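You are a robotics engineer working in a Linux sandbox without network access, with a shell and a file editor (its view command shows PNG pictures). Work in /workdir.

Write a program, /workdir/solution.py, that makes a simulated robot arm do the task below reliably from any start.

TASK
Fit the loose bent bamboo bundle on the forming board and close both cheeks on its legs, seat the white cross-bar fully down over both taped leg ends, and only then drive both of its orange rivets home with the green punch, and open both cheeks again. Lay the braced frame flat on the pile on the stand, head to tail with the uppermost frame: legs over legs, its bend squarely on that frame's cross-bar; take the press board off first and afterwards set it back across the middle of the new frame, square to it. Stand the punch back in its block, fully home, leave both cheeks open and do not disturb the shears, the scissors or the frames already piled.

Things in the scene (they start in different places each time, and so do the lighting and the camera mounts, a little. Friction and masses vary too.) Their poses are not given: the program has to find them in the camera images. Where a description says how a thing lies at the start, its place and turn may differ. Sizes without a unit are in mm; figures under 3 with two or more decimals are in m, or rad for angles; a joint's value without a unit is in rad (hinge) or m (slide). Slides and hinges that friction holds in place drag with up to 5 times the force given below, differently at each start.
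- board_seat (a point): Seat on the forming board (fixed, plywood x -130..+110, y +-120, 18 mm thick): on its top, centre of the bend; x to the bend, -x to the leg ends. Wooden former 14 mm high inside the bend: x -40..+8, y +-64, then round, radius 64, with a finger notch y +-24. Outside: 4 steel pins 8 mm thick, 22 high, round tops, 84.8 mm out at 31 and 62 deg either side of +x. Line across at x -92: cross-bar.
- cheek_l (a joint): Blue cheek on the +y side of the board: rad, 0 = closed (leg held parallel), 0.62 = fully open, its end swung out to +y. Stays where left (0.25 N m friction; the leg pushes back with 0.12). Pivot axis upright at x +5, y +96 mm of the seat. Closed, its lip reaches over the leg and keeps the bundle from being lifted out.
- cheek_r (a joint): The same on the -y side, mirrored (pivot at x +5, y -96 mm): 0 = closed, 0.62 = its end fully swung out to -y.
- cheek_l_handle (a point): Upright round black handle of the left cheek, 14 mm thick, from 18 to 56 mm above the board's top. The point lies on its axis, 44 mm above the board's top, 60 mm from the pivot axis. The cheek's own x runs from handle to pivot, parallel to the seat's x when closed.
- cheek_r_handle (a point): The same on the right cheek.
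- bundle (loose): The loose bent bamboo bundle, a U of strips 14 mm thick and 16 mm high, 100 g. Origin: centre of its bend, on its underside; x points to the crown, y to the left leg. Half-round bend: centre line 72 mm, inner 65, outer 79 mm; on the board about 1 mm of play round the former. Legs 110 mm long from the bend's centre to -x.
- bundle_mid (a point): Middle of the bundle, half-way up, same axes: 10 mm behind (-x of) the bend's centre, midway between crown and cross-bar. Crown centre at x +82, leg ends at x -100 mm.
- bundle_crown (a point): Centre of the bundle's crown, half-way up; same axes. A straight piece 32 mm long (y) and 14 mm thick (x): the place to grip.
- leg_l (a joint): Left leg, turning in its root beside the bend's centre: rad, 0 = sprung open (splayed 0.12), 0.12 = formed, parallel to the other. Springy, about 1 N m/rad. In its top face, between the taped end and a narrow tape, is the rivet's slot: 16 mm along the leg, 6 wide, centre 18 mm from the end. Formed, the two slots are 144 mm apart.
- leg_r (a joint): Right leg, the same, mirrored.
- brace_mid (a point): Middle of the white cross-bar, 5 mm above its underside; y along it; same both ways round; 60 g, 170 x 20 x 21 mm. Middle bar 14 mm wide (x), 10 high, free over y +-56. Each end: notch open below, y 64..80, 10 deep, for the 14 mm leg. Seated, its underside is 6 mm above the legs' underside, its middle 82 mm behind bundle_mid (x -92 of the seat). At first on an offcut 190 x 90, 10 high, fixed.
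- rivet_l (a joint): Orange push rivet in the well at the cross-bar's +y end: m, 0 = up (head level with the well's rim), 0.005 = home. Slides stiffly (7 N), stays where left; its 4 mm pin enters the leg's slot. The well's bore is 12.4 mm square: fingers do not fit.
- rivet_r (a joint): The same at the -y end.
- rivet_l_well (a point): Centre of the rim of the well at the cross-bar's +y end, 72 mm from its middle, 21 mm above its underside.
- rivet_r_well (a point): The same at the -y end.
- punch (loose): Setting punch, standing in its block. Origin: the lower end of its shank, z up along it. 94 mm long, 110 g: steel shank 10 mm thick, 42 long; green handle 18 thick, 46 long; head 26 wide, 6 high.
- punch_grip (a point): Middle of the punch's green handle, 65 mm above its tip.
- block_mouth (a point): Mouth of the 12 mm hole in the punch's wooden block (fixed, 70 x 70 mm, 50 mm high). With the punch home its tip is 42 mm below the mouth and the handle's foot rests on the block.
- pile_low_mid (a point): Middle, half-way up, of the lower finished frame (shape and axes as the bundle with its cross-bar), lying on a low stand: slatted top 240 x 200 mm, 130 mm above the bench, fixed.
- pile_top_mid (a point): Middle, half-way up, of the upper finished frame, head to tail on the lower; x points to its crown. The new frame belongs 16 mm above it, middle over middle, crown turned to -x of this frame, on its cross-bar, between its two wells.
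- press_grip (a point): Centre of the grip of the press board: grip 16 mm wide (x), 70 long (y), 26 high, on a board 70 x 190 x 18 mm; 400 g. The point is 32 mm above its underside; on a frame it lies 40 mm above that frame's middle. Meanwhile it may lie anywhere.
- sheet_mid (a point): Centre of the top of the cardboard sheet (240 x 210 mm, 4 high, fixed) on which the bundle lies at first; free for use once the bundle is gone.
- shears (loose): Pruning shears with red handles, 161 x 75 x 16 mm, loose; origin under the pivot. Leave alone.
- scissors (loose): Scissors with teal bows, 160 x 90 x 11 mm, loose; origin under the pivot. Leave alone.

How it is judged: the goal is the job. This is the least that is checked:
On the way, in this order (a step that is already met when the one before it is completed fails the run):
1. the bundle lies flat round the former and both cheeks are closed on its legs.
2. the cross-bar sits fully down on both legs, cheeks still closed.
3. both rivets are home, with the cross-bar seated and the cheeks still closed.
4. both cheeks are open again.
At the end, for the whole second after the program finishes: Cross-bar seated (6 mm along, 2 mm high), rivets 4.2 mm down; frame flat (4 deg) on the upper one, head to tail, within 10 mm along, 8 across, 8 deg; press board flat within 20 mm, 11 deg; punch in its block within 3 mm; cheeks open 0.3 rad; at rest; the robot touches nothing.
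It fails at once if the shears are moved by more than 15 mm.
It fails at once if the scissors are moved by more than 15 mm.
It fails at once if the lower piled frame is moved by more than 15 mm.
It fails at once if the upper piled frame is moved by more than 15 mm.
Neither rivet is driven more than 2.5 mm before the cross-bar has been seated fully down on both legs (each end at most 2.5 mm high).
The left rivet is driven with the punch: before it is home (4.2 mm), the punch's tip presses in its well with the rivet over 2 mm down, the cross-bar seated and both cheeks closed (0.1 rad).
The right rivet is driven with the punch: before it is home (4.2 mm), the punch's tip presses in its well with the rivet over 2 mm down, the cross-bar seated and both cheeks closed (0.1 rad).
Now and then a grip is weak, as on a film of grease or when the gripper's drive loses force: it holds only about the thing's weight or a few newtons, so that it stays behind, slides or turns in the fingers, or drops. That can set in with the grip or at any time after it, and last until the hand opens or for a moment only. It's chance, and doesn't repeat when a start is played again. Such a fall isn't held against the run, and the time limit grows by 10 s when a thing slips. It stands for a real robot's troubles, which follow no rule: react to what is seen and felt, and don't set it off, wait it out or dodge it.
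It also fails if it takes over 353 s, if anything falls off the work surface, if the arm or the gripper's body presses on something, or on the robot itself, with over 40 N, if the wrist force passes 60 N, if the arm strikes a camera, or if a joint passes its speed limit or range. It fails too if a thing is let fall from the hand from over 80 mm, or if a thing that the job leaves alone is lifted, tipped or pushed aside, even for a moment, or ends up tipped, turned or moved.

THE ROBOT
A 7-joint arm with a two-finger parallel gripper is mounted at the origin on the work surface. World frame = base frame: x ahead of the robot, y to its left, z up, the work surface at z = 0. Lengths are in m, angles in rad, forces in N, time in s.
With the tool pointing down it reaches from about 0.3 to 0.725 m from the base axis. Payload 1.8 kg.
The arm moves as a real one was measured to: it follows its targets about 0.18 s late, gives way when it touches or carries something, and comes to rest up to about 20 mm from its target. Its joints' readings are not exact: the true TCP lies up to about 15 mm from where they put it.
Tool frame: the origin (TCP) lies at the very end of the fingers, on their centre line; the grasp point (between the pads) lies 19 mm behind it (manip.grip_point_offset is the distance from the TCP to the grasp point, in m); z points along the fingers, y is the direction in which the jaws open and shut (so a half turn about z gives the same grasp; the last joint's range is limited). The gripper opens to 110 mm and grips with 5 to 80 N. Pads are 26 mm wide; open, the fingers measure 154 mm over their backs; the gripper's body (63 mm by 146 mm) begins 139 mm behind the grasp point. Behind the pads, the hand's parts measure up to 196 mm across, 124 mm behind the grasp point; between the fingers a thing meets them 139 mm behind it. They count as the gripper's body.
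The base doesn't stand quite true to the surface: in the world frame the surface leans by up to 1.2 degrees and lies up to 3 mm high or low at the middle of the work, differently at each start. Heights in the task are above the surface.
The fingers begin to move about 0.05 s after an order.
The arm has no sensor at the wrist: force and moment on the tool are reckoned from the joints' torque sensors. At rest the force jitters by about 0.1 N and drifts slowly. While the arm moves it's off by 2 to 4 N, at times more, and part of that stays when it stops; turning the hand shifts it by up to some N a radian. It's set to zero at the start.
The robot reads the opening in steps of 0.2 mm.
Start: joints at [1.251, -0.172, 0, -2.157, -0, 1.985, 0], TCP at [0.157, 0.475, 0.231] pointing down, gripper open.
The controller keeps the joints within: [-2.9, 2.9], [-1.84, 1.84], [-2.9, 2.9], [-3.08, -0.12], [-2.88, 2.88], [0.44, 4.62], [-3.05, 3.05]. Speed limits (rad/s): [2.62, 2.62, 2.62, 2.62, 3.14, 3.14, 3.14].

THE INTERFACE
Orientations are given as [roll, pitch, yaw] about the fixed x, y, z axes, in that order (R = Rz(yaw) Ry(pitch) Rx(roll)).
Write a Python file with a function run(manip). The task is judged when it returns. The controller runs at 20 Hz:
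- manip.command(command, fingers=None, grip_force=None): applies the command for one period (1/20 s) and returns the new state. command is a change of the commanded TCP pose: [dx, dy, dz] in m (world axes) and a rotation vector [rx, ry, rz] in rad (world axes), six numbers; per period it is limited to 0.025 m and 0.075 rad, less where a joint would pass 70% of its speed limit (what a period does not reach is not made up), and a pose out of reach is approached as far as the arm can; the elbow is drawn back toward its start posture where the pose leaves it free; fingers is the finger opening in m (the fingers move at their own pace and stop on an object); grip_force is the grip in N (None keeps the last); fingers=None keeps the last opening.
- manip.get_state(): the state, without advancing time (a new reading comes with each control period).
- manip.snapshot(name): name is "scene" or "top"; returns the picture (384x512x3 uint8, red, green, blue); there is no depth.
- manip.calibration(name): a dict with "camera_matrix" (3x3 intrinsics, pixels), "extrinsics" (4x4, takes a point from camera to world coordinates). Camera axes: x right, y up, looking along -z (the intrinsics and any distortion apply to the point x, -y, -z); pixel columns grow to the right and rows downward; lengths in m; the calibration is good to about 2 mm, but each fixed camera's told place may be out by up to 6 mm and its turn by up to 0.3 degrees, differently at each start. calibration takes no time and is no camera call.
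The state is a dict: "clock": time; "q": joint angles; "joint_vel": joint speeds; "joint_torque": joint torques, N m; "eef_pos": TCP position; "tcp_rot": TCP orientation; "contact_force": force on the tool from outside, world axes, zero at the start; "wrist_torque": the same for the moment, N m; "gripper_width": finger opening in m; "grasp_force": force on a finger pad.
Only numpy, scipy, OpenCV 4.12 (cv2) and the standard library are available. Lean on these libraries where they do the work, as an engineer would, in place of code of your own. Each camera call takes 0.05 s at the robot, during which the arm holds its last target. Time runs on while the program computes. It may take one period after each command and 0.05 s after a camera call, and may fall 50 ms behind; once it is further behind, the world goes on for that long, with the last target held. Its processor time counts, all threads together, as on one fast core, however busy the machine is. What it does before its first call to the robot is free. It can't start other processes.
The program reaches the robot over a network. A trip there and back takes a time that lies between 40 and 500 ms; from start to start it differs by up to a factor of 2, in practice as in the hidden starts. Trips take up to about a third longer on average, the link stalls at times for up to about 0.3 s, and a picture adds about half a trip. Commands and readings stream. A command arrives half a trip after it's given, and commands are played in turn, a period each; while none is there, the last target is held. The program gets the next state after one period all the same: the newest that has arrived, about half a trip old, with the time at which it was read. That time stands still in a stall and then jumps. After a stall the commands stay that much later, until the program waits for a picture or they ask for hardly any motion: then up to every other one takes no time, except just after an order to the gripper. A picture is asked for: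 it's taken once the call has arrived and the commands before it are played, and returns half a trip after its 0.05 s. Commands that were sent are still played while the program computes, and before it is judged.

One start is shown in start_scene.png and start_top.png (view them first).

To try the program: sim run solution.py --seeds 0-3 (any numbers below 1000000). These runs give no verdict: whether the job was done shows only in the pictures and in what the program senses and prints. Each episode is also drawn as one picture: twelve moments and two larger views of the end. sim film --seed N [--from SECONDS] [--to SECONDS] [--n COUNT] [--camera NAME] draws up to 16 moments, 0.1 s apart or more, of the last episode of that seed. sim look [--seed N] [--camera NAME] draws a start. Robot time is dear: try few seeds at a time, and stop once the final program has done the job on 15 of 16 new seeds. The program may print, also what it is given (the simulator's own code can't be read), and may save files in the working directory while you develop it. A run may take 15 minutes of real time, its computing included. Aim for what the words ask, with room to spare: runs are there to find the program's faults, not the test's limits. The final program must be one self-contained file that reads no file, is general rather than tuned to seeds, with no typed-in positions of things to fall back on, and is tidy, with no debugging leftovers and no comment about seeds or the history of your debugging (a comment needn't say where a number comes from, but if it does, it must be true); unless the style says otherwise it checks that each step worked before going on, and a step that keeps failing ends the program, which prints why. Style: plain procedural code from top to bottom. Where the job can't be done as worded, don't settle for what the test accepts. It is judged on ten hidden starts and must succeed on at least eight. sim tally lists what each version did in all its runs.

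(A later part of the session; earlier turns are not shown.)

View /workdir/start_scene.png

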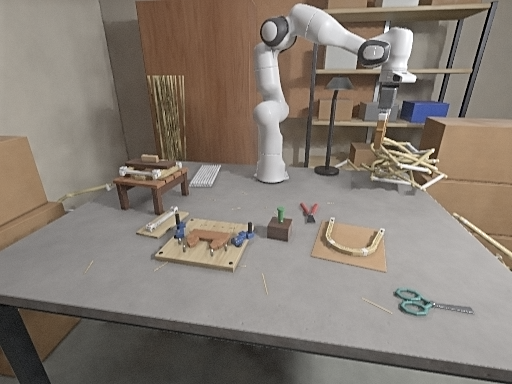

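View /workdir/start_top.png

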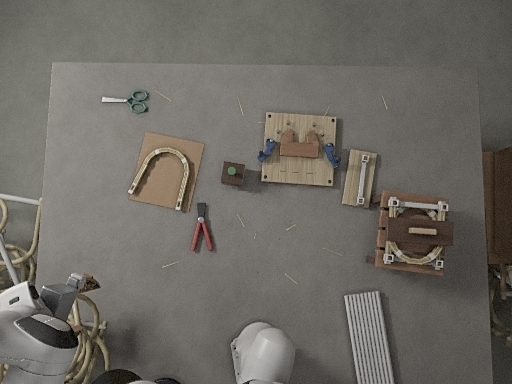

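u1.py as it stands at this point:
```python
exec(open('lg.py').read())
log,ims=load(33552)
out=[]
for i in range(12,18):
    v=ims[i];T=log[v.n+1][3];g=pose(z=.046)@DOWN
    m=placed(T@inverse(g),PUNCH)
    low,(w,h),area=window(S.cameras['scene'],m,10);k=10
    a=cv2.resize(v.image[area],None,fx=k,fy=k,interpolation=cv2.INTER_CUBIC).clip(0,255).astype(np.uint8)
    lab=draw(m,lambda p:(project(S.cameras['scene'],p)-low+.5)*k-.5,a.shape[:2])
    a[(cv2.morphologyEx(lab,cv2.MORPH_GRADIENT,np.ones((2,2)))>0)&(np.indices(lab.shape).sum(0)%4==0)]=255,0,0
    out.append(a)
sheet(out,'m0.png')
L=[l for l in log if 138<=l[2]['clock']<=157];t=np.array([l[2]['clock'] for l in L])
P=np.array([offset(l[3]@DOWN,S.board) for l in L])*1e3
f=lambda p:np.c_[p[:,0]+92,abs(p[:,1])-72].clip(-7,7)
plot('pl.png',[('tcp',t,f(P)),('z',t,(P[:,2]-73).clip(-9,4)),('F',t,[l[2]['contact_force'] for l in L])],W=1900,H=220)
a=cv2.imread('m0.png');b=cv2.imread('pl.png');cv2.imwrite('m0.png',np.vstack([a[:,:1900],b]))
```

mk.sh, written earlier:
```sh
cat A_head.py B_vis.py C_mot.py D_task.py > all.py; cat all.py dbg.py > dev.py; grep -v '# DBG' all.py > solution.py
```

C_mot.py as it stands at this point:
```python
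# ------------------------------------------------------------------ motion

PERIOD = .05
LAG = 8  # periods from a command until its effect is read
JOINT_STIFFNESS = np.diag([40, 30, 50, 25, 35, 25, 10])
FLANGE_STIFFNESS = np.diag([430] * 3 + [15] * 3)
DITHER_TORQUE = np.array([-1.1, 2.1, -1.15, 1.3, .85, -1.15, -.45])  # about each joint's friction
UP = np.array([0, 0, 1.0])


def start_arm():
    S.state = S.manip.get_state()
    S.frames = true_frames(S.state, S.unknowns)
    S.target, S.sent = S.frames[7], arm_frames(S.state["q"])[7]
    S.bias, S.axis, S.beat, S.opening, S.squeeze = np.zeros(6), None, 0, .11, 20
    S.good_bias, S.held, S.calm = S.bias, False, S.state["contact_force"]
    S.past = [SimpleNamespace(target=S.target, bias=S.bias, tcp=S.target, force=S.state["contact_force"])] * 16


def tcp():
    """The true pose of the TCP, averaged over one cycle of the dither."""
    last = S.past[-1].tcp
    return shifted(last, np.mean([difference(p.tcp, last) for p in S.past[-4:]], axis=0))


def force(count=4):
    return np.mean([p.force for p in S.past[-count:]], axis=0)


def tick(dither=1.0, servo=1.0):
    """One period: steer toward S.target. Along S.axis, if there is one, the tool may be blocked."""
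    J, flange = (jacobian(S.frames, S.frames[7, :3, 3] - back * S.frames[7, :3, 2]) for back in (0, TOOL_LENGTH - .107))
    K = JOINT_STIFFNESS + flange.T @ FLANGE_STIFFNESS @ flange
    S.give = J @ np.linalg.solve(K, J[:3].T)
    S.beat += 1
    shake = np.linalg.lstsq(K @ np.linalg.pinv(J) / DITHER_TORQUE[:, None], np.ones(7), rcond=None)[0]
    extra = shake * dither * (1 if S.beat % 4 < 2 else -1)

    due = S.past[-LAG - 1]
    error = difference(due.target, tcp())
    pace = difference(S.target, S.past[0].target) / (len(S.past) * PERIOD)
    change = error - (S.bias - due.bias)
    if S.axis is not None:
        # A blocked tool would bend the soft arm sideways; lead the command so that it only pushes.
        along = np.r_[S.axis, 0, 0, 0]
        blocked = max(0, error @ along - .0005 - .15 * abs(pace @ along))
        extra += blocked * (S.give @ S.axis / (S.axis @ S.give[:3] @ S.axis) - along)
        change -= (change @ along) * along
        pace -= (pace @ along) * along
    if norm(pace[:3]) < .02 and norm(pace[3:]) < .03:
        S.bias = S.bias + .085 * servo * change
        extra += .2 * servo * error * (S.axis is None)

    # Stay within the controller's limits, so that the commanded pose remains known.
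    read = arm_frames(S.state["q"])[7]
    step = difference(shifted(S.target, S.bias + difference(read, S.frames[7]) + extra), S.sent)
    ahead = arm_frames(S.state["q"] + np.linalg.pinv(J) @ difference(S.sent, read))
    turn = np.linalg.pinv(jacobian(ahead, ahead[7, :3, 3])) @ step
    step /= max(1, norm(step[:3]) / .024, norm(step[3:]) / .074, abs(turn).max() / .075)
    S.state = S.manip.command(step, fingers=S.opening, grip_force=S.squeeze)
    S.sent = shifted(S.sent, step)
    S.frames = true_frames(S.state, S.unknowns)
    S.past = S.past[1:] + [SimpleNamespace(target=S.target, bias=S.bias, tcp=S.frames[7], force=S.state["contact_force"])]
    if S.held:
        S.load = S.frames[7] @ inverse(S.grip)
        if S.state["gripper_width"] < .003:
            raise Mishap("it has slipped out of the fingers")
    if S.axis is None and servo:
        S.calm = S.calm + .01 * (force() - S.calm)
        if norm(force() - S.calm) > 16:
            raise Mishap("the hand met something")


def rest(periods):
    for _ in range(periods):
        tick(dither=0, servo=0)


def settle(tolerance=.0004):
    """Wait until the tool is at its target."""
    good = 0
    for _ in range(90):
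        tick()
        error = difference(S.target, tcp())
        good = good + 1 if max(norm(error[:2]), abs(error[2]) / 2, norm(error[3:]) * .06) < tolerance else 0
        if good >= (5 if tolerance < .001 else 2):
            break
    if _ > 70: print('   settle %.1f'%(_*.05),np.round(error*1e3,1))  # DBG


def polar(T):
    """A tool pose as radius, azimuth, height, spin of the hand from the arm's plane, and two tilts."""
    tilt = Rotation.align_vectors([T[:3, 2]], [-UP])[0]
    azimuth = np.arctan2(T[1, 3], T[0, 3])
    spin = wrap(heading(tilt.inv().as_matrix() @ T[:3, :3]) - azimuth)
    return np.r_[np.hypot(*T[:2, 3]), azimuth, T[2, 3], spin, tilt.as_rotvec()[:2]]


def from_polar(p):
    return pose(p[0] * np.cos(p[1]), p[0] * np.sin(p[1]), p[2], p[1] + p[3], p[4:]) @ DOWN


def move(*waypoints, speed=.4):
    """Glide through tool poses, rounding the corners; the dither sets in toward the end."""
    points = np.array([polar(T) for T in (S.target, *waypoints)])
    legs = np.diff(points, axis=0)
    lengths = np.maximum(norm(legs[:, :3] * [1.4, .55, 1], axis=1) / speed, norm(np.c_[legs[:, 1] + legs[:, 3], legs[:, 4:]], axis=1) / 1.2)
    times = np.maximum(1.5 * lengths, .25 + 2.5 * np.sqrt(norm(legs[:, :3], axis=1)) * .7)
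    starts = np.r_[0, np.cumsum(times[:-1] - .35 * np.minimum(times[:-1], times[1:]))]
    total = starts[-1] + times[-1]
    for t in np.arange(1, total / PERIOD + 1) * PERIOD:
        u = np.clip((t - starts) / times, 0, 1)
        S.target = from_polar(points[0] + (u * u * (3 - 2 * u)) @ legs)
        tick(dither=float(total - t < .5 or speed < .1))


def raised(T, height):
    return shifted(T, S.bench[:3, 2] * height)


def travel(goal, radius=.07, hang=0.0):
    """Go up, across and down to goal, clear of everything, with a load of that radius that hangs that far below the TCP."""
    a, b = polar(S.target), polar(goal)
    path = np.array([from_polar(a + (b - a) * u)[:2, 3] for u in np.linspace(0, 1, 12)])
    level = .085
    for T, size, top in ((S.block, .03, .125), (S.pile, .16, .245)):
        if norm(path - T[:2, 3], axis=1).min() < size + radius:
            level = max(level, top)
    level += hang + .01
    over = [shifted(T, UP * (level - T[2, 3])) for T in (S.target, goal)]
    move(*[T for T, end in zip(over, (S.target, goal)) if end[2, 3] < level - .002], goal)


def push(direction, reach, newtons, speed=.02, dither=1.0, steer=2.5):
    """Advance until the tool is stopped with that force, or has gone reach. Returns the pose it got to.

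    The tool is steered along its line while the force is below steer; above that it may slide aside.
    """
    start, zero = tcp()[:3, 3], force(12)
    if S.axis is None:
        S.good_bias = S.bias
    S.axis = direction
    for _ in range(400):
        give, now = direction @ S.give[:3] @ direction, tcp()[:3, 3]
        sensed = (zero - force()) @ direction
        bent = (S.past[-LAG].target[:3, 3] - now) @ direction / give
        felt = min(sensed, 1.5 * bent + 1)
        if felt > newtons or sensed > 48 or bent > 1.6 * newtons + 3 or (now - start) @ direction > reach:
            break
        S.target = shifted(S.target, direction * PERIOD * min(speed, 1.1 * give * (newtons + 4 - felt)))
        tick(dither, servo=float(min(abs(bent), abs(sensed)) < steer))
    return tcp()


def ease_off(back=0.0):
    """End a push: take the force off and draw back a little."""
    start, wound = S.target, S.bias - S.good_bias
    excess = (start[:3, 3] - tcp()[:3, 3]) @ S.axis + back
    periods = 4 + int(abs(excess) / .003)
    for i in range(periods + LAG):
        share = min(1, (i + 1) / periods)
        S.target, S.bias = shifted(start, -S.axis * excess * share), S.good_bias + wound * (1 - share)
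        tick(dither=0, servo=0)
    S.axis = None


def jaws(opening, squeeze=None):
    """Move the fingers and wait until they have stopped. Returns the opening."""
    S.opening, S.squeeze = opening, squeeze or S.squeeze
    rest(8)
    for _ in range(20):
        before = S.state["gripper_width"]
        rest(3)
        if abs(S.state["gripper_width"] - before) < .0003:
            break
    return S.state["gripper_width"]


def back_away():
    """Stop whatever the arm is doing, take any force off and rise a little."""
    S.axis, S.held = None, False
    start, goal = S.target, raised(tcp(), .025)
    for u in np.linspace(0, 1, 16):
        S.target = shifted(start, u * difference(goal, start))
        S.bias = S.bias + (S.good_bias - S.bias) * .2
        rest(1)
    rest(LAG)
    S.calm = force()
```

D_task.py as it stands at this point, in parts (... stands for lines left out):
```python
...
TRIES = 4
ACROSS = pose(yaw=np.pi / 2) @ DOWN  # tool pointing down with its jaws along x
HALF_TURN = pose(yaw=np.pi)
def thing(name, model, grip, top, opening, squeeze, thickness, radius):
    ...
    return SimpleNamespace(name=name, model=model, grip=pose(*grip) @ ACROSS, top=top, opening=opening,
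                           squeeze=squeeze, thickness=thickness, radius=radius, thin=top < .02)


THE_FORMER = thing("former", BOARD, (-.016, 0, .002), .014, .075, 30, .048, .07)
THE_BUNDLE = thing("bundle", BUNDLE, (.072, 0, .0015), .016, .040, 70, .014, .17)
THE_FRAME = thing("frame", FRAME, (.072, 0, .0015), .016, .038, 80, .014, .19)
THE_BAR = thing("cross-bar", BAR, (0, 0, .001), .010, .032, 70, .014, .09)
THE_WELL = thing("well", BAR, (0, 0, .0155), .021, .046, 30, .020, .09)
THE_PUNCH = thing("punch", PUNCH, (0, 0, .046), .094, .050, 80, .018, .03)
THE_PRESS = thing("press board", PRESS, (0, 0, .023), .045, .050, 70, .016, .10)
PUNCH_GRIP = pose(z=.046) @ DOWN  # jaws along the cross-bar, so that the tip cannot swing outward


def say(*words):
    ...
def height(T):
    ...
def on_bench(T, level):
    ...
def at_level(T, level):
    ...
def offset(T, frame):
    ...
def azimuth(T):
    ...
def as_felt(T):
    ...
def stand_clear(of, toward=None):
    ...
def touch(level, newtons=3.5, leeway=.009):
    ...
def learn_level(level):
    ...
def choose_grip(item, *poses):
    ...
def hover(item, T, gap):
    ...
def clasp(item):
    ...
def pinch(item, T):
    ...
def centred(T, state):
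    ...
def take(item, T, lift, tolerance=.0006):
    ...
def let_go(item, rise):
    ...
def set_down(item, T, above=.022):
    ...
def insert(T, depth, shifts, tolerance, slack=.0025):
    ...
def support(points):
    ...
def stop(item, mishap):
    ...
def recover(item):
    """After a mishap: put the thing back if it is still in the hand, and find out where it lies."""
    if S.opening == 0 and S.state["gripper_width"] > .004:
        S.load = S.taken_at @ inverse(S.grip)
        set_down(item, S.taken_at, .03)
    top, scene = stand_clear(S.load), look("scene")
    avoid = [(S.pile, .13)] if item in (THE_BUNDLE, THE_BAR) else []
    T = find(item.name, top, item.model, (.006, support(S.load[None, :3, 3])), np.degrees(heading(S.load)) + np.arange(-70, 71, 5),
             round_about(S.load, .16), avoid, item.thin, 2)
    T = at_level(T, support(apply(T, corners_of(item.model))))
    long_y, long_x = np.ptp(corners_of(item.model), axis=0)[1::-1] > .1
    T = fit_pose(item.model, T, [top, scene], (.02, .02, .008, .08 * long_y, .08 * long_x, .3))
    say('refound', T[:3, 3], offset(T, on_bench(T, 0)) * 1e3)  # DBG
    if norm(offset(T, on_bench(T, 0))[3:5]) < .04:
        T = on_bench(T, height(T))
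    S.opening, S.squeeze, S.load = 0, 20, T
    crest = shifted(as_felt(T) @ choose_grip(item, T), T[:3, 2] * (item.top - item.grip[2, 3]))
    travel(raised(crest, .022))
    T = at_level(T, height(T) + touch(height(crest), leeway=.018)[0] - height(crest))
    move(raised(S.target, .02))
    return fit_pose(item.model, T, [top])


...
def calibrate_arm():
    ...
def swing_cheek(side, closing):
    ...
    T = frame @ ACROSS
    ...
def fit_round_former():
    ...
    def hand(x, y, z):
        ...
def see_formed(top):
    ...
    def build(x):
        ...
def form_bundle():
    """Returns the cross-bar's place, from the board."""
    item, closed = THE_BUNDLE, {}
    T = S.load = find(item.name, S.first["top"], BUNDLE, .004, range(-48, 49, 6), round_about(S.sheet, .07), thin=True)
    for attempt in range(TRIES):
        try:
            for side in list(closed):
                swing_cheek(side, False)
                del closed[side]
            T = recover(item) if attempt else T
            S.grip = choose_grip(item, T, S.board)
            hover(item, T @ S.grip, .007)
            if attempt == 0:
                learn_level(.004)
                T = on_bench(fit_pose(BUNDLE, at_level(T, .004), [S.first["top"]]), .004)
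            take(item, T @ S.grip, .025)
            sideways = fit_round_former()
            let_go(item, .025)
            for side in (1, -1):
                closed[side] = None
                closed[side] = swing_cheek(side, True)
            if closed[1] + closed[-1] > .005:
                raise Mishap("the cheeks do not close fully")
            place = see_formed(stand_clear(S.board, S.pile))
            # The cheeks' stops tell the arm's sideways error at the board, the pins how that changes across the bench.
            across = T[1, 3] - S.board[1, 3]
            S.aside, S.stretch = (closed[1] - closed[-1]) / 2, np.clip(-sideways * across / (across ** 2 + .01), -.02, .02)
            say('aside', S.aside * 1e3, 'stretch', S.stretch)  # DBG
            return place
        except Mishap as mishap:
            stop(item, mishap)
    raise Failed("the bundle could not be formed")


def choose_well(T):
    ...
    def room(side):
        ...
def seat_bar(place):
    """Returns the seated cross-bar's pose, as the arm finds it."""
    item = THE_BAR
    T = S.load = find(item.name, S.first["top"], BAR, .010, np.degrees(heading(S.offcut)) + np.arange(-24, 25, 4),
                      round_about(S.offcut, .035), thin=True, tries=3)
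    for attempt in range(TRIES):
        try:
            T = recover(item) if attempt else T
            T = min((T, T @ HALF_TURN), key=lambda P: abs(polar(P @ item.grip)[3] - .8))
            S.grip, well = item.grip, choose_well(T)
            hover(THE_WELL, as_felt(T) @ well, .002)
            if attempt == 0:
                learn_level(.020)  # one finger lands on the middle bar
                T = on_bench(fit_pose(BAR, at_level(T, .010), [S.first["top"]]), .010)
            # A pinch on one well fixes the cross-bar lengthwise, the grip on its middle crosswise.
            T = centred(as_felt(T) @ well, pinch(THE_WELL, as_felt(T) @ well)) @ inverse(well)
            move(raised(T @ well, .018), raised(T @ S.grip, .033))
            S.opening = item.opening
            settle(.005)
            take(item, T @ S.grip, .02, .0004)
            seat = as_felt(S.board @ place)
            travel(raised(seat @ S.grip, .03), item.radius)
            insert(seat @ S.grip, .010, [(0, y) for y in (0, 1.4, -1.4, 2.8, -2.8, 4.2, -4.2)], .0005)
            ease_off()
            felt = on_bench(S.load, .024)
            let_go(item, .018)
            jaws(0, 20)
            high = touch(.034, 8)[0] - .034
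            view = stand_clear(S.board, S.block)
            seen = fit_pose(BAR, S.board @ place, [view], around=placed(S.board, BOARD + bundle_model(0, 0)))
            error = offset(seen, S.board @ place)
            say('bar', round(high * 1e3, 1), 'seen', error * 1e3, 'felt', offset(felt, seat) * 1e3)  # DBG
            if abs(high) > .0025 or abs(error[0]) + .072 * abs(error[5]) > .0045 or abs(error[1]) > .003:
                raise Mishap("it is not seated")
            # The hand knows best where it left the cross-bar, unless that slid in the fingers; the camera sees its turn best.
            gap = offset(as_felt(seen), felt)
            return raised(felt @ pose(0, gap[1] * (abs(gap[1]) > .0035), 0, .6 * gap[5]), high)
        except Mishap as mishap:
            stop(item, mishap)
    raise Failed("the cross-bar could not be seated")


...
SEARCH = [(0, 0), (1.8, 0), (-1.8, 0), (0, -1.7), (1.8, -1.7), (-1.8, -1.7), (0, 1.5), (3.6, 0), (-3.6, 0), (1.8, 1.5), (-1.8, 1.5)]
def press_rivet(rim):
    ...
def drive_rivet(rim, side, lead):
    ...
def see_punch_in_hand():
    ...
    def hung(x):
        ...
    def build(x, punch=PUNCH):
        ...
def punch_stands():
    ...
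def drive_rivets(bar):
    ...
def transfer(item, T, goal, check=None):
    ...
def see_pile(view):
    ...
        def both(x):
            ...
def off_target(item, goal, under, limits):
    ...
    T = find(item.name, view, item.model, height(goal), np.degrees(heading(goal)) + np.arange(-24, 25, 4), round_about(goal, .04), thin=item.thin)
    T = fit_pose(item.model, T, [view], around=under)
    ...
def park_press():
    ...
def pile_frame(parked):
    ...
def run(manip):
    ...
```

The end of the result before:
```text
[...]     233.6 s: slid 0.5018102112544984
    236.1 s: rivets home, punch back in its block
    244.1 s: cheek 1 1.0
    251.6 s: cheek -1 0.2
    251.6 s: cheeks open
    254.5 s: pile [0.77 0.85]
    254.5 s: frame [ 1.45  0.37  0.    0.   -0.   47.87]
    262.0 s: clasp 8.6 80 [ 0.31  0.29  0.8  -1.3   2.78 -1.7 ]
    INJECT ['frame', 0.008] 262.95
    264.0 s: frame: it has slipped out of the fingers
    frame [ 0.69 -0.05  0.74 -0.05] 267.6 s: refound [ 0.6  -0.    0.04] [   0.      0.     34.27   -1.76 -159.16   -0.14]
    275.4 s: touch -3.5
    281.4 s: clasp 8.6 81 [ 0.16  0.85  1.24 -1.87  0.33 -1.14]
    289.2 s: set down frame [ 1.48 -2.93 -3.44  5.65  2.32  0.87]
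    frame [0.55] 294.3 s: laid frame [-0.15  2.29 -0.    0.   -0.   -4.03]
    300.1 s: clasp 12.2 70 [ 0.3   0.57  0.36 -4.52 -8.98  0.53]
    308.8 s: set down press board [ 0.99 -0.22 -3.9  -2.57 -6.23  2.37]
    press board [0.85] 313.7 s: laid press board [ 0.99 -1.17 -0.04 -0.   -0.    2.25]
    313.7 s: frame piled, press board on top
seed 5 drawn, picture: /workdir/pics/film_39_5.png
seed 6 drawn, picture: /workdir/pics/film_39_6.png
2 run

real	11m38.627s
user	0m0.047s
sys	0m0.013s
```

```bash
cd /workdir && export OMP_NUM_THREADS=1 OPENBLAS_NUM_THREADS=1; cat > u1.py <<'E'
exec(open('lg.py').read())
log,ims=load(33905)
print([(i,v.name,round(v.t,1)) for i,v in enumerate(ims)])
out=[]
for v in ims[:2]+ims[-6:]:
    low,(w,h),area=window(S.cameras[v.name],placed(pose(.6,.35,0,1.57),BAR),28)
    out.append(cv2.resize(v.raw[area],None,fx=5,fy=5,interpolation=cv2.INTER_CUBIC))
log,ims=load(38399)
print([(i,v.name,round(v.t,1)) for i,v in enumerate(ims)])
for v in ims[-6:-3]:
    low,(w,h),area=window(S.cameras[v.name],placed(S.board,BOARD),8)
    out.append(cv2.resize(v.raw[area],None,fx=5,fy=5,interpolation=cv2.INTER_CUBIC))
for v in ims[-3:]:
    low,(w,h),area=window(S.cameras[v.name],placed(S.pile,PILE),18)
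    out.append(cv2.resize(v.raw[area],None,fx=4,fy=4,interpolation=cv2.INTER_CUBIC))
sheet(out,'m0.png')
E
python3 u1.py
```

View /workdir/m0.png

```text
[(0, 'scene', 0), (1, 'top', 0), (2, 'top', 5.6), (3, 'top', 8.1), (4, 'scene', 10.9), (5, 'scene', 13.9), (6, 'top', 16.4), (7, 'scene', 18.8), (8, 'top', 44.5), (9, 'scene', 44.5), (10, 'top', 73.0), (11, 'scene', 73.0), (12, 'top', 133.1), (13, 'scene', 133.1), (14, 'top', 178.1), (15, 'scene', 178.1), (16, 'top', 204.2), (17, 'scene', 204.2), (18, 'top', 229.8), (19, 'scene', 229.8)]
[(0, 'scene', 0), (1, 'top', 0), (2, 'top', 5.0), (3, 'top', 7.6), (4, 'scene', 10.3), (5, 'scene', 13.2), (6, 'top', 15.9), (7, 'scene', 18.3), (8, 'top', 80.1), (9, 'scene', 80.1), (10, 'top', 90.8), (11, 'scene', 90.8), (12, 'top', 162.5), (13, 'top', 185.5), (14, 'top', 254.5), (15, 'top', 267.6), (16, 'scene', 267.6), (17, 'top', 294.3), (18, 'top', 313.7), (19, 'scene', 313.7)]
```

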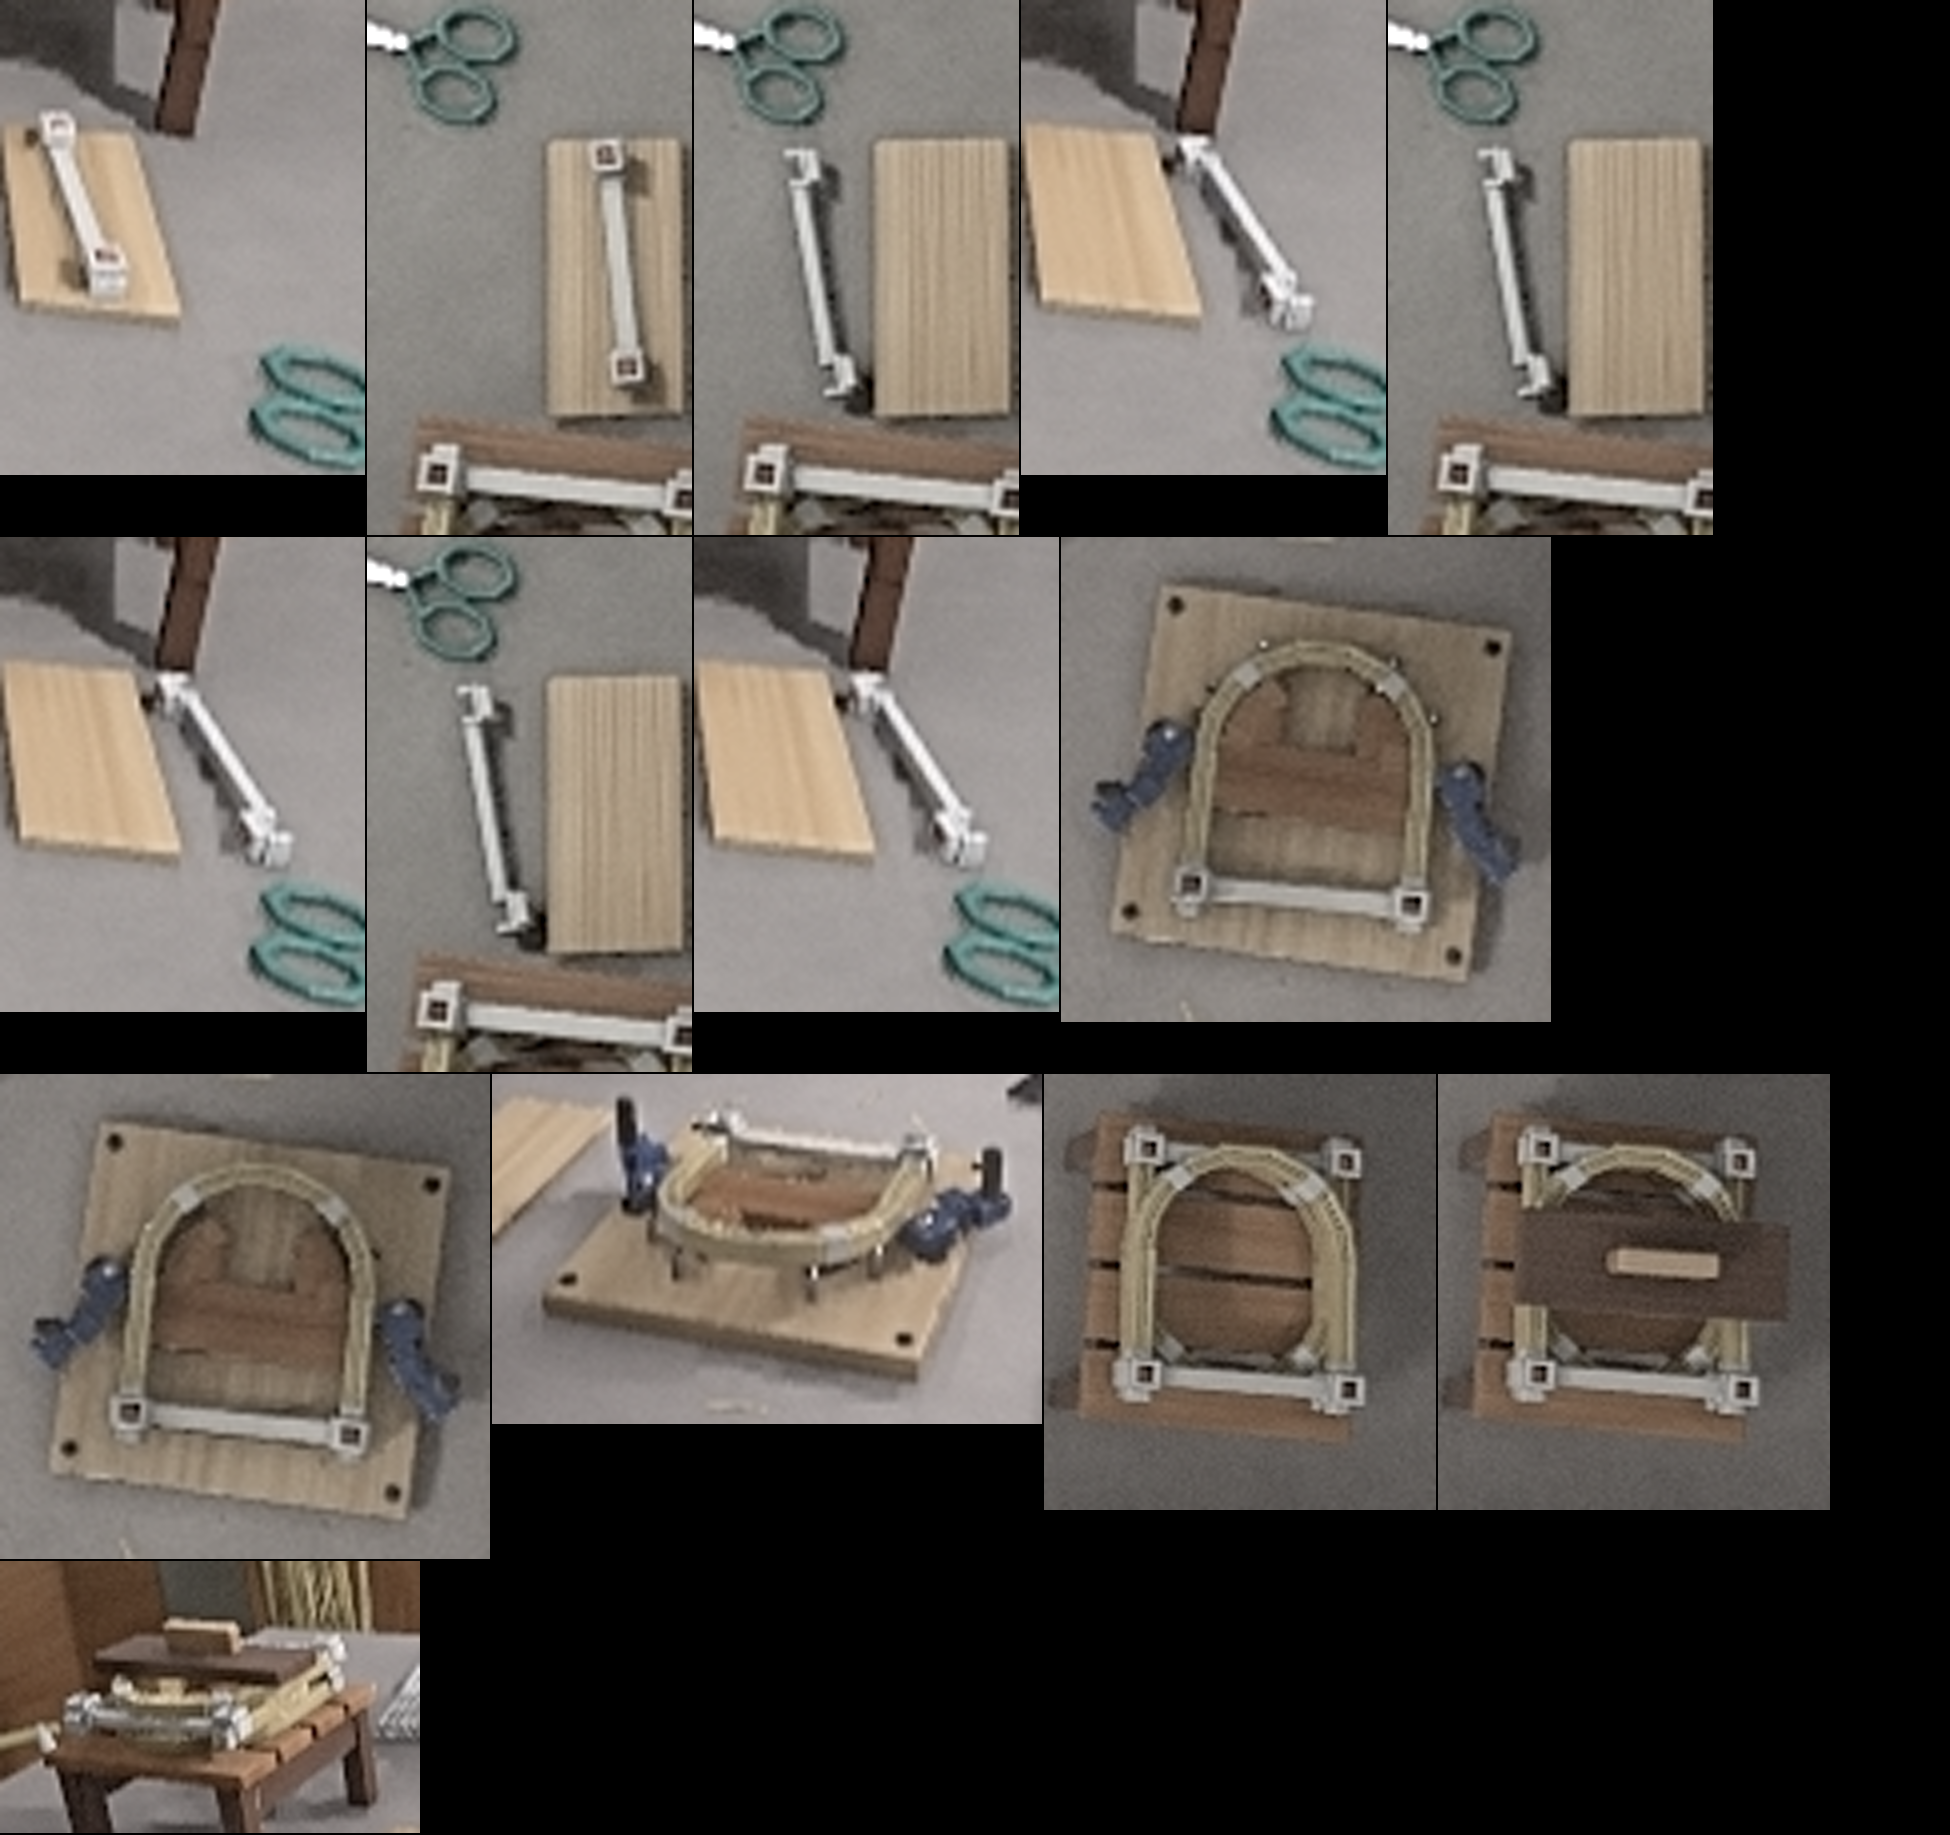

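```bash
cd /workdir && python3 - <<'E'
def sub(s,a,b):
    assert a in s,a
    return s.replace(a,b)
s=open('C_mot.py').read()
s=sub(s,'''    a, b = polar(S.target), polar(goal)
''','''    a, b = polar(S.target), polar(goal)
    if norm((goal - S.target)[:2, 3]) < .012 and abs(a[3] - b[3]) < .1:
        return move(goal)
''')
open('C_mot.py','w').write(s)
s=open('D_task.py').read()
s=sub(s,"(0, 0, .001), .010, .032","(0, 0, .0015), .010, .032")
s=sub(s,"learn_level(.020)  # one finger lands on the middle bar","learn_level(.020 - TIP_GIVE)  # one finger lands on the middle bar")
s=sub(s,"leeway=.018)[0] - height(crest))","leeway=.018)[0] + TIP_GIVE - height(crest))")
s=sub(s,"TRIES = 4\n","TRIES = 4\nTIP_GIVE = .001  # by which the fingertips yield when they touch a narrow thing\n")
s=sub(s,'''            place = see_formed(''','''            # Closing the cheeks in turn twists the bundle round the former; a pinch on its crown squares it again.
            S.aside = (closed[1] - closed[-1]) / 2
            crown = S.board @ pose(.001, S.aside, .002) @ item.grip
            hover(item, crown, .002)
            pinch(item, crown)
            place = see_formed(''')
s=sub(s,"S.aside, S.stretch = (closed[1] - closed[-1]) / 2, np.clip(","S.stretch = np.clip(")
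open('D_task.py','w').write(s)
E
echo '{}' > faults.json; sh mk.sh; time sim run dev.py --seeds 7-10
```

```text
seed 7: ran (266.36 s, 6.86 s of it while the program computed)
  peaks (forces smoothed over 0.04 s; joint_speed as a share of its limit): {'wrist_N': 44.93, 'joint_speed': 0.49}
  printed:
    log 31354
    punch [0.87] forming board [0.91] pile [0.64] sheet [0.88] offcut [0.74]  24.3 s: touch 3.1
     26.8 s: clasp 45.8 30 [ 0.16 -1.01  2.14  7.58 -4.06 -1.59]
     28.1 s: cal [ -0.7  -2.7   1.    4.   10.4  -5.7   0.6   1.5  -0.2  -4.3  -7.2   0.6   2.3   3.3   0.1   0.1   1.2  -1.6  -1.4   2.6  11.1 -10.5   2.5] [1.  1.2 1.3 3.  1.1 1.2 1.6 1.6 0.8 2.3] [ 0.7 -0.4]
    bundle [0.78]  34.2 s: touch -0.9
     38.7 s: clasp 11.5 68 [ 0.14 -0.2   0.2  -0.24 -0.52 -0.66]
     45.7 s: insert [0 0] [-0.12  0.51 -0.86]
     50.1 s: pins [ 0.53  1.57 16.48 -1.88 28.95 -1.49]
     54.2 s: insert [0 0] [ 0.36  0.58 -1.43]
     66.2 s: cheek 1 3.0
     76.8 s: cheek -1 6.3
     87.2 s: cheek -1 6.9
     87.2 s: bundle: a cheek does not close
     96.5 s: cheek 1 0.4
    103.3 s: cheek -1 0.2
    bundle [0.8  0.8  0.78 0.78] 106.7 s: refound [ 0.68 -0.07  0.02] [ 0.    0.   17.73  9.96 11.93 -0.06]
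    115.7 s: touch -1.7
       settle 4.5 [-0.7  0.2  0.3 -0.1  0.4  0.2]
    124.3 s: clasp 11.3 70 [ 0.54 -0.83  0.48  3.4   0.51 -0.58]
    130.4 s: insert [0 0] [-1.28  0.05 -0.03]
    134.9 s: pins [ 0.37  0.17 17.73  1.19 24.17  4.11]
    139.2 s: insert [0 0] [ 0.63 -0.53 -0.05]
    151.1 s: cheek 1 2.5
    161.2 s: cheek -1 6.1
    171.3 s: cheek -1 6.6
    171.3 s: bundle: a cheek does not close
    180.8 s: cheek 1 1.4
    187.3 s: cheek -1 -0.9
    bundle [0.8  0.8  0.78 0.78] 190.8 s: refound [ 0.68 -0.07  0.02] [ 0.   -0.   17.72  8.42  8.54 -0.04]
    197.6 s: touch 22.8
    198.4 s: bundle: the surface is not where it should be
    bundle [0.81 0.81 0.78 0.78] 203.0 s: refound [ 0.68 -0.07  0.02] [ 0.   -0.   18.03  7.23 13.02 -0.05]
    211.4 s: touch -2.0
    217.1 s: clasp 11.3 70 [-0.3  -0.97  0.85  2.91  0.17  0.13]
    222.3 s: insert [0 0] [-0.75 -1.07 -0.25]
    226.4 s: pins [ 0.2   0.7  15.12  1.53 23.52  0.4 ]
    230.8 s: insert [0 0] [-0.57  0.16 -0.64]
    243.0 s: cheek 1 3.0
    253.1 s: cheek -1 5.8
    263.6 s: cheek -1 6.4
    263.6 s: bundle: a cheek does not close
    Stopped: the bundle could not be formed
seed 8: ran (324.75 s, 6.33 s of it while the program computed)
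  peaks (forces smoothed over 0.04 s; joint_speed as a share of its limit): {'wrist_N': 31.72, 'joint_speed': 0.49}
  printed:
    log 36950
    punch [0.85] forming board [0.88] pile [0.74] sheet [0.86] offcut [0.66]  23.9 s: touch 4.4
     26.5 s: clasp 45.8 30 [-0.48  1.37  1.17 -5.6   2.89 -1.95]
     28.0 s: cal [-7.6  5.9  9.   2.3  6.4 -9.7  4.5 -4.3 -2.4  0.8 -1.2  2.   0.   1.3  1.3 -5.1  0.1 -3.   2.3  2.3 -4.8  6.2  0.5] [3.8 1.3 3.3 1.7 1.2 1.7 1.6 2.  1.7 2.9] [0.8 0.2]
    bundle [0.84]  33.7 s: touch 1.9
     37.8 s: clasp 11.5 69 [ 0.41 -0.37 -0.09 -1.19  0.7  -1.01]
     45.0 s: insert [0 0] [-0.11 -0.41  0.11]
     50.0 s: pins [ 2.13 -4.88 15.69 -1.27 27.05 12.93]
     54.0 s: pins [ 1.74 -5.88 16.17  5.72 30.34 -2.94]
     57.2 s: insert [0 0] [-0.72  0.22  0.1 ]
     67.8 s: cheek 1 -3.0
     77.3 s: cheek -1 1.5
     82.6 s: clasp 11.3 70 [-0.46  0.04  0.47 -0.09  1.22  3.85]
     86.0 s: formed [ 1.08  0.44 18.93 -4.4  -5.32] 0.73 [ 0.    0.    0.51  5.29 16.2   0.  ]
     86.0 s: aside -2.213734691286393 stretch 0.011868742626722514
     86.0 s: bundle formed, cheeks closed
    press board [0.89]  92.8 s: clasp 13.6 70 [ 0.3  -0.97  0.45 -1.36  1.16 -2.06]
    102.2 s: set down press board [-1.48 -1.83  0.78 -1.03  0.58 -2.25]
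    104.5 s: press board laid aside
    cross-bar [0.78 0.4  0.4 ] 110.2 s: touch 0.2
    113.8 s: clasp 16.8 30 [ 0.29  0.56 -0.66 -0.61  1.04 -2.01]
       settle 4.2 [-0.2  0.1 -0.1  0.3 -0.   0.3]
    123.9 s: clasp 10.6 70 [-0.22 -0.38 -0.38  0.05  0.46 -0.43]
    133.4 s: insert [0 0] [-0.88 -0.13  0.6 ]
    138.7 s: touch 0.5
    142.2 s: bar 0.5 seen [-1.    0.9   0.   -0.    0.   -2.76] felt [-0.47 -0.12  0.   -0.    0.   -0.9 ]
    142.2 s: cross-bar seated
    148.0 s: touch 6.4
    151.2 s: clasp 18.1 83 [-0.28  0.24 -1.59  0.11 -1.34 -0.25]
    157.7 s: clasp 18.1 82 [-0.13 -0.53  0.13  1.96 -0.05 -3.4 ]
       settle 4.5 [-2.5  0.7 -4.2  2.3  6.7 -0.6]
    166.4 s: punch: it stops above the well
    171.3 s: in hand [-0.28 -5.94 22.42  2.49 -1.97]
    183.7 s: insert [0. 0.] [ 0.63 -0.31 -5.82]
    183.7 s: slid -0.2668490113297839
    188.9 s: punch at [-0.14  0.73 45.  ]
    195.7 s: clasp 18.1 81 [-0.44  1.03  0.2   1.46  2.44 -7.56]
    202.7 s: clasp 18.1 82 [ 0.11 -0.26 -0.08  1.39  0.06 -1.77]
       settle 4.5 [-2.4  0.5 -4.1  2.2  6.6 -0.6]
    211.9 s: punch: it stops above the well
    216.9 s: in hand [-0.39 -6.05 16.38  2.22 -0.64]
    229.5 s: insert [0. 0.] [ 0.66 -0.16 -5.87]
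    229.5 s: slid -0.1163370852434592
    234.8 s: punch at [-0.14  0.73 45.  ]
    241.5 s: clasp 17.5 82 [-1.02  0.95  0.73  3.51  3.49 -6.89]
    248.6 s: clasp 18.1 83 [-0.34  0.22 -0.46  0.77 -0.31 -1.21]
       settle 4.5 [-2.4  0.4 -4.1  1.8  6.3 -0.6]
    258.1 s: punch: it stops above the well
    263.1 s: in hand [-0.39 -6.12 30.07  2.49 -0.02]
    275.5 s: insert [0. 0.] [ 0.78 -0.36 -5.49]
    275.5 s: slid -0.19779169494260618
    281.0 s: punch at [-3.49  3.95 45.01]
    287.6 s: clasp 18.1 81 [-0.34  0.65 -0.03  4.2   4.18 -7.46]
    294.6 s: clasp 18.1 82 [-0.25  0.06 -0.13  1.13 -0.28 -2.2 ]
       settle 4.5 [-2.2  0.4 -4.   1.8  6.  -0.3]
    303.3 s: punch: it stops above the well
    308.3 s: in hand [-0.69 -6.86 28.    2.34 -0.11]
    321.0 s: insert [0. 0.] [-0.38  0.   -6.5 ]
    321.0 s: slid -0.2640492411990214
    Stopped: the rivets could not be driven
seed 9: stopped at 304.12 s: the arm or the gripper's body pressed on something with over 40 N (arm wrist1 on table_c0) (304.12 s, 8.53 s of it while the program computed)
  peaks (forces smoothed over 0.04 s; joint_speed as a share of its limit): {'wrist_N': 36.16, 'joint_speed': 0.7}
  printed:
    log 35634
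    punch [0.75] forming board [0.89] pile [0.55] sheet [0.93] offcut [0.82]  24.6 s: touch 4.6
     27.0 s: clasp 45.8 30 [  0.59   3.51   0.6  -10.86   0.82  -0.64]
     28.3 s: cal [-3.1 17.1  1.7  3.  12.8 -9.  -0.3  1.7 -0.9 -0.5 -0.3 -0.6  3.1 -3.6  0.3 -0.9 -2.8 -2.2 -0.7 -0.1 -2.4  6.  -0.7] [6.7 2.1 2.3 2.2 2.3 1.2 3.8 3.5 3.8 1.9] [0.7 0.6]
    bundle [0.86]  35.3 s: touch 1.5
     39.5 s: clasp 12.7 12 [-0.4   0.05 -0.35  0.26  1.82  0.85]
     39.5 s: bundle: the grip is not firm
     41.3 s: clasp 8.9 71 [-1.29 -1.02 -0.23  3.99 -1.27  1.09]
     48.4 s: insert [0 0] [-0.14  0.27 -0.98]
     52.9 s: pins [ 4.01  1.71 15.59 -4.91 23.79 -6.64]
     59.4 s: insert [0 0] [-1.1  -0.45 -0.82]
     73.6 s: cheek 1 -6.8
     82.2 s: cheek -1 -5.1
     87.0 s: clasp 8.1 70 [-0.29  0.67  0.38 -2.89  1.23 -3.4 ]
     90.4 s: formed [ 2.14 -0.23 -7.25  1.65 -5.67] 0.68 [ -0.     0.     0.76 -10.4   18.22  -0.  ]
     90.4 s: aside -0.8707865601118906 stretch 0.00512728191706156
     90.4 s: bundle formed, cheeks closed
    press board [0.74]  97.5 s: clasp 12.4 70 [ 0.29 -0.38  0.07 -2.16 -0.72  1.26]
    105.9 s: set down press board [ 1.56 -1.25  0.75 -0.98 -0.9   1.07]
    108.0 s: press board laid aside
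    cross-bar [0.64 0.5  0.65] 117.2 s: touch -2.4
    121.0 s: clasp 13.6 30 [ 0.48 -0.46 -0.06 -1.3   0.75  0.11]
    130.2 s: clasp 6.8 70 [-0.24  0.24  0.38  0.59 -0.85  0.37]
       settle 4.5 [-0.2  1.   0.2  0.2 -2.2  1.2]
    140.2 s: insert [0 0] [-1.34  0.65  2.22]
    145.6 s: touch -0.9
    148.8 s: bar -0.9 seen [-0.36  0.14  0.   -0.   -0.    4.24] felt [ 0.07  0.85  0.   -0.   -0.    0.25]
    148.8 s: cross-bar seated
    155.0 s: touch 0.3
    157.5 s: clasp 12.9 80 [ 1.3   0.72  0.36 -4.12  3.42 -1.65]
    162.9 s: clasp 18.8 8 [-0.69 -0.97  1.06  1.   -1.31 -6.01]
    162.9 s: punch: the grip is not firm
    165.1 s: clasp 13.1 80 [-1.21 -1.18  1.67  1.17 -2.89 -6.21]
       settle 4.5 [ 0.4  0.3  0.3  0.4 -0.5 -0.2]
    176.1 s:    loaded [-0.48 -0.12 -5.84] [-4.19 -2.24 20.83]
    177.4 s: rivet [0.14 0.26 1.17] [-0.17  0.44 -4.18] 5.4
    186.7 s:    loaded [ 0.4  -0.38 -6.13] [-6.81 -0.96 30.22]
    188.2 s: rivet [-0.17  0.26  1.52] [ 0.48 -0.05 -3.93] 5.5
    200.1 s: insert [0. 0.] [-0.4   0.12 -0.68]
    200.1 s: slid 0.6830342280548864
    202.7 s: rivets home, punch back in its block
    211.0 s: cheek 1 0.8
    217.8 s: cheek -1 1.7
    217.8 s: cheeks open
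    220.3 s: pile [0.77 0.85]
    220.3 s: frame [ 0.24 -0.15 -0.    0.    0.   -1.49]
    227.4 s: clasp 8.4 80 [ 0.    0.51  0.55 -4.97 -4.05  1.07]
    236.9 s: set down frame [ -4.27   0.01   0.6   20.56  -3.46 -16.66]
    frame [0.66] 242.6 s: laid frame [  4.77 -11.56   0.     0.    -0.    49.02]
    242.6 s: frame: it is not square on the pile
    251.7 s: clasp 9.3 80 [ 2.62  3.42  3.14 -5.9   0.26  0.3 ]
    256.3 s: set down frame [ 0.15 -1.86 -2.12 10.66 -3.87  2.48]
    frame [0.72] 262.0 s: laid frame [ 1.53 -0.12  0.    0.   -0.    5.16]
       settle 4.5 [-112.6  124.9   -3.2 -140.5 -107.9   12.9]
       settle 4.5 [-144.6   92.   -19.   -68.4 -141.3   34.5]
    275.5 s: clasp 0.5 0 [-134.22  107.96  -20.22  109.46  108.91   28.98]
    275.5 s: press board: the grip is not firm
    277.4 s: clasp 0.5 0 [-134.2   108.03  -20.25  109.51  108.79   28.85]
    277.4 s: press board: the grip is not firm
    279.4 s: clasp 0.5 0 [-134.2   108.03  -20.25  109.51  108.78   28.85]
    279.4 s: press board: the grip is not firm
    281.3 s: clasp 0.5 0 [-134.21  108.02  -20.26  109.48  108.77   28.87]
    281.3 s: press board: the grip is not firm
    282.1 s: press board: the fingers do not close on it
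    press board [0.85 0.85 0.85 0.85] 286.4 s: refound [ 0.47 -0.3   0.01] [-0.    0.    3.6  -8.04  0.02  0.  ]
       settle 4.5 [ -4.4  -2.1   4.2 -51.1  24.4 -17.2]
    299.8 s: touch 3.6
seed 10: ran (260.28 s, 5.4 s of it while the program computed)
  peaks (forces smoothed over 0.04 s; joint_speed as a share of its limit): {'wrist_N': 31.52, 'joint_speed': 0.46}
  printed:
    log 38306
    punch [0.79] forming board [0.91] pile [0.74] sheet [0.89] offcut [0.79]  23.7 s: touch 4.3
     26.1 s: clasp 45.8 30 [ 0.53  0.63  1.3  -0.61  0.34 -0.22]
     27.4 s: cal [-10.5   2.1   9.5   6.8   7.8 -12.7  -0.1  -1.4  -4.6  -1.5  -0.2   1.4   3.1   0.7   0.6  -3.8  -1.5  -3.2   1.4   2.    7.8   3.8   2. ] [2.4 1.4 2.4 2.3 1.1 1.1 1.6 2.5 2.2 1.1] [1.3 0.1]
    bundle [0.84]  32.9 s: touch 2.6
     37.4 s: clasp 11.5 68 [-0.21  0.1   0.22  0.84 -0.   -0.09]
     44.3 s: insert [0 0] [-0.12 -0.04 -0.27]
     48.8 s: pins [ 0.88 -2.31 15.26 -2.43 28.42  4.11]
     52.8 s: insert [0 0] [-0.11  0.27 -0.35]
     64.7 s: cheek 1 1.9
     73.5 s: cheek -1 0.7
     78.7 s: clasp 11.1 70 [ 0.29 -0.32 -0.29 -0.42  1.64 -1.2 ]
     82.7 s: formed [ 1.58  1.   44.06 -2.76  1.11] 0.7 [ 0.    0.   -0.37  1.93  3.11 -0.  ]
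     82.7 s: aside 0.5942577635615516 stretch 0.010139317627339777
     82.7 s: bundle formed, cheeks closed
    press board [0.89]  89.6 s: clasp 13.6 70 [-0.17 -0.62  0.62 -1.09  2.46 -0.66]
     98.5 s: set down press board [-0.27  0.26  1.34 -3.25  2.78 -1.13]
    100.7 s: press board laid aside
    cross-bar [0.8 0.8 0.8] 108.3 s: touch 2.0
    111.9 s: clasp 16.8 30 [ 0.19 -0.19 -0.07 -1.53 -1.19  1.17]
       settle 3.9 [-0.1 -0.1 -0.2 -0.1 -0.  -0.5]
    121.5 s: clasp 10.6 70 [-0.52  0.03 -0.03  0.31 -0.86  0.  ]
       settle 3.7 [-0.1  0.1 -0.1  0.2  0.3  0.7]
    131.5 s: insert [0 0] [-0.93  0.09  0.36]
    137.0 s: touch -0.3
    140.4 s: bar -0.3 seen [-2.19  0.29  0.    0.   -0.   -4.24] felt [-0.79  0.25  0.    0.   -0.    1.33]
    140.4 s: cross-bar seated
    146.5 s: touch 0.3
    150.2 s: clasp 18.1 80 [ 0.81  0.63 -0.23  0.36  0.27  1.5 ]
    156.4 s: clasp 18.1 80 [-0.02  0.59  0.93  0.19 -1.12 -1.51]
       settle 4.2 [-0.1  0.2  0.4 -0.3 -0.7 -1.9]
    166.8 s:    loaded [ 0.44  0.27 -4.24] [-0.02  0.52 16.49]
    168.1 s: rivet [ 0.34 -0.02  0.99] [-0.6   0.22 -4.3 ] 5.3
       settle 4.2 [-0.1 -0.1  0.3 -0.  -0.2 -1. ]
    178.1 s:    loaded [ 0.95  0.09 -4.65] [ 1.26 -1.1  19.44]
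    179.5 s: rivet [-0.3  -0.03  0.84] [-0.72  0.2  -4.63] 5.5
    188.4 s: insert [0. 0.] [-0.02 -0.41 41.97]
    195.9 s: insert [1.44 0.  ] [ 1.91 -0.17  0.58]
    195.9 s: slid -0.5750923952073661
    198.1 s: rivets home, punch back in its block
    207.1 s: cheek 1 0.4
    214.2 s: cheek -1 0.0
    214.2 s: cheeks open
    216.8 s: pile [0.8  0.87]
    216.8 s: frame [-0.21  0.84  0.    0.   -0.   19.69]
    223.8 s: clasp 11.1 80 [ 0.23  0.87  0.21 -2.98  1.76 -4.91]
    232.1 s: set down frame [-0.09 -2.08  1.81  2.64  0.23  0.67]
    frame [0.73] 237.4 s: laid frame [-0.52  3.3   0.   -0.   -0.   -1.32]
    243.6 s: clasp 13.6 70 [ 1.25 -0.14  0.28 -5.45 -1.64 -0.95]
    252.9 s: set down press board [ 0.94 -1.27  1.88 -2.14 -1.14  1.32]
    press board [0.88] 258.0 s: laid press board [-0.48  2.93 -0.07 -0.   -0.    7.18]
    258.0 s: frame piled, press board on top
seed 7 drawn, picture: /workdir/pics/film_43_7.png
seed 8 drawn, picture: /workdir/pics/film_43_8.png
seed 9 drawn, picture: /workdir/pics/film_43_9.png
seed 10 drawn, picture: /workdir/pics/film_43_10.png
4 run

real	8m58.459s
user	0m0.050s
sys	0m0.005s
```

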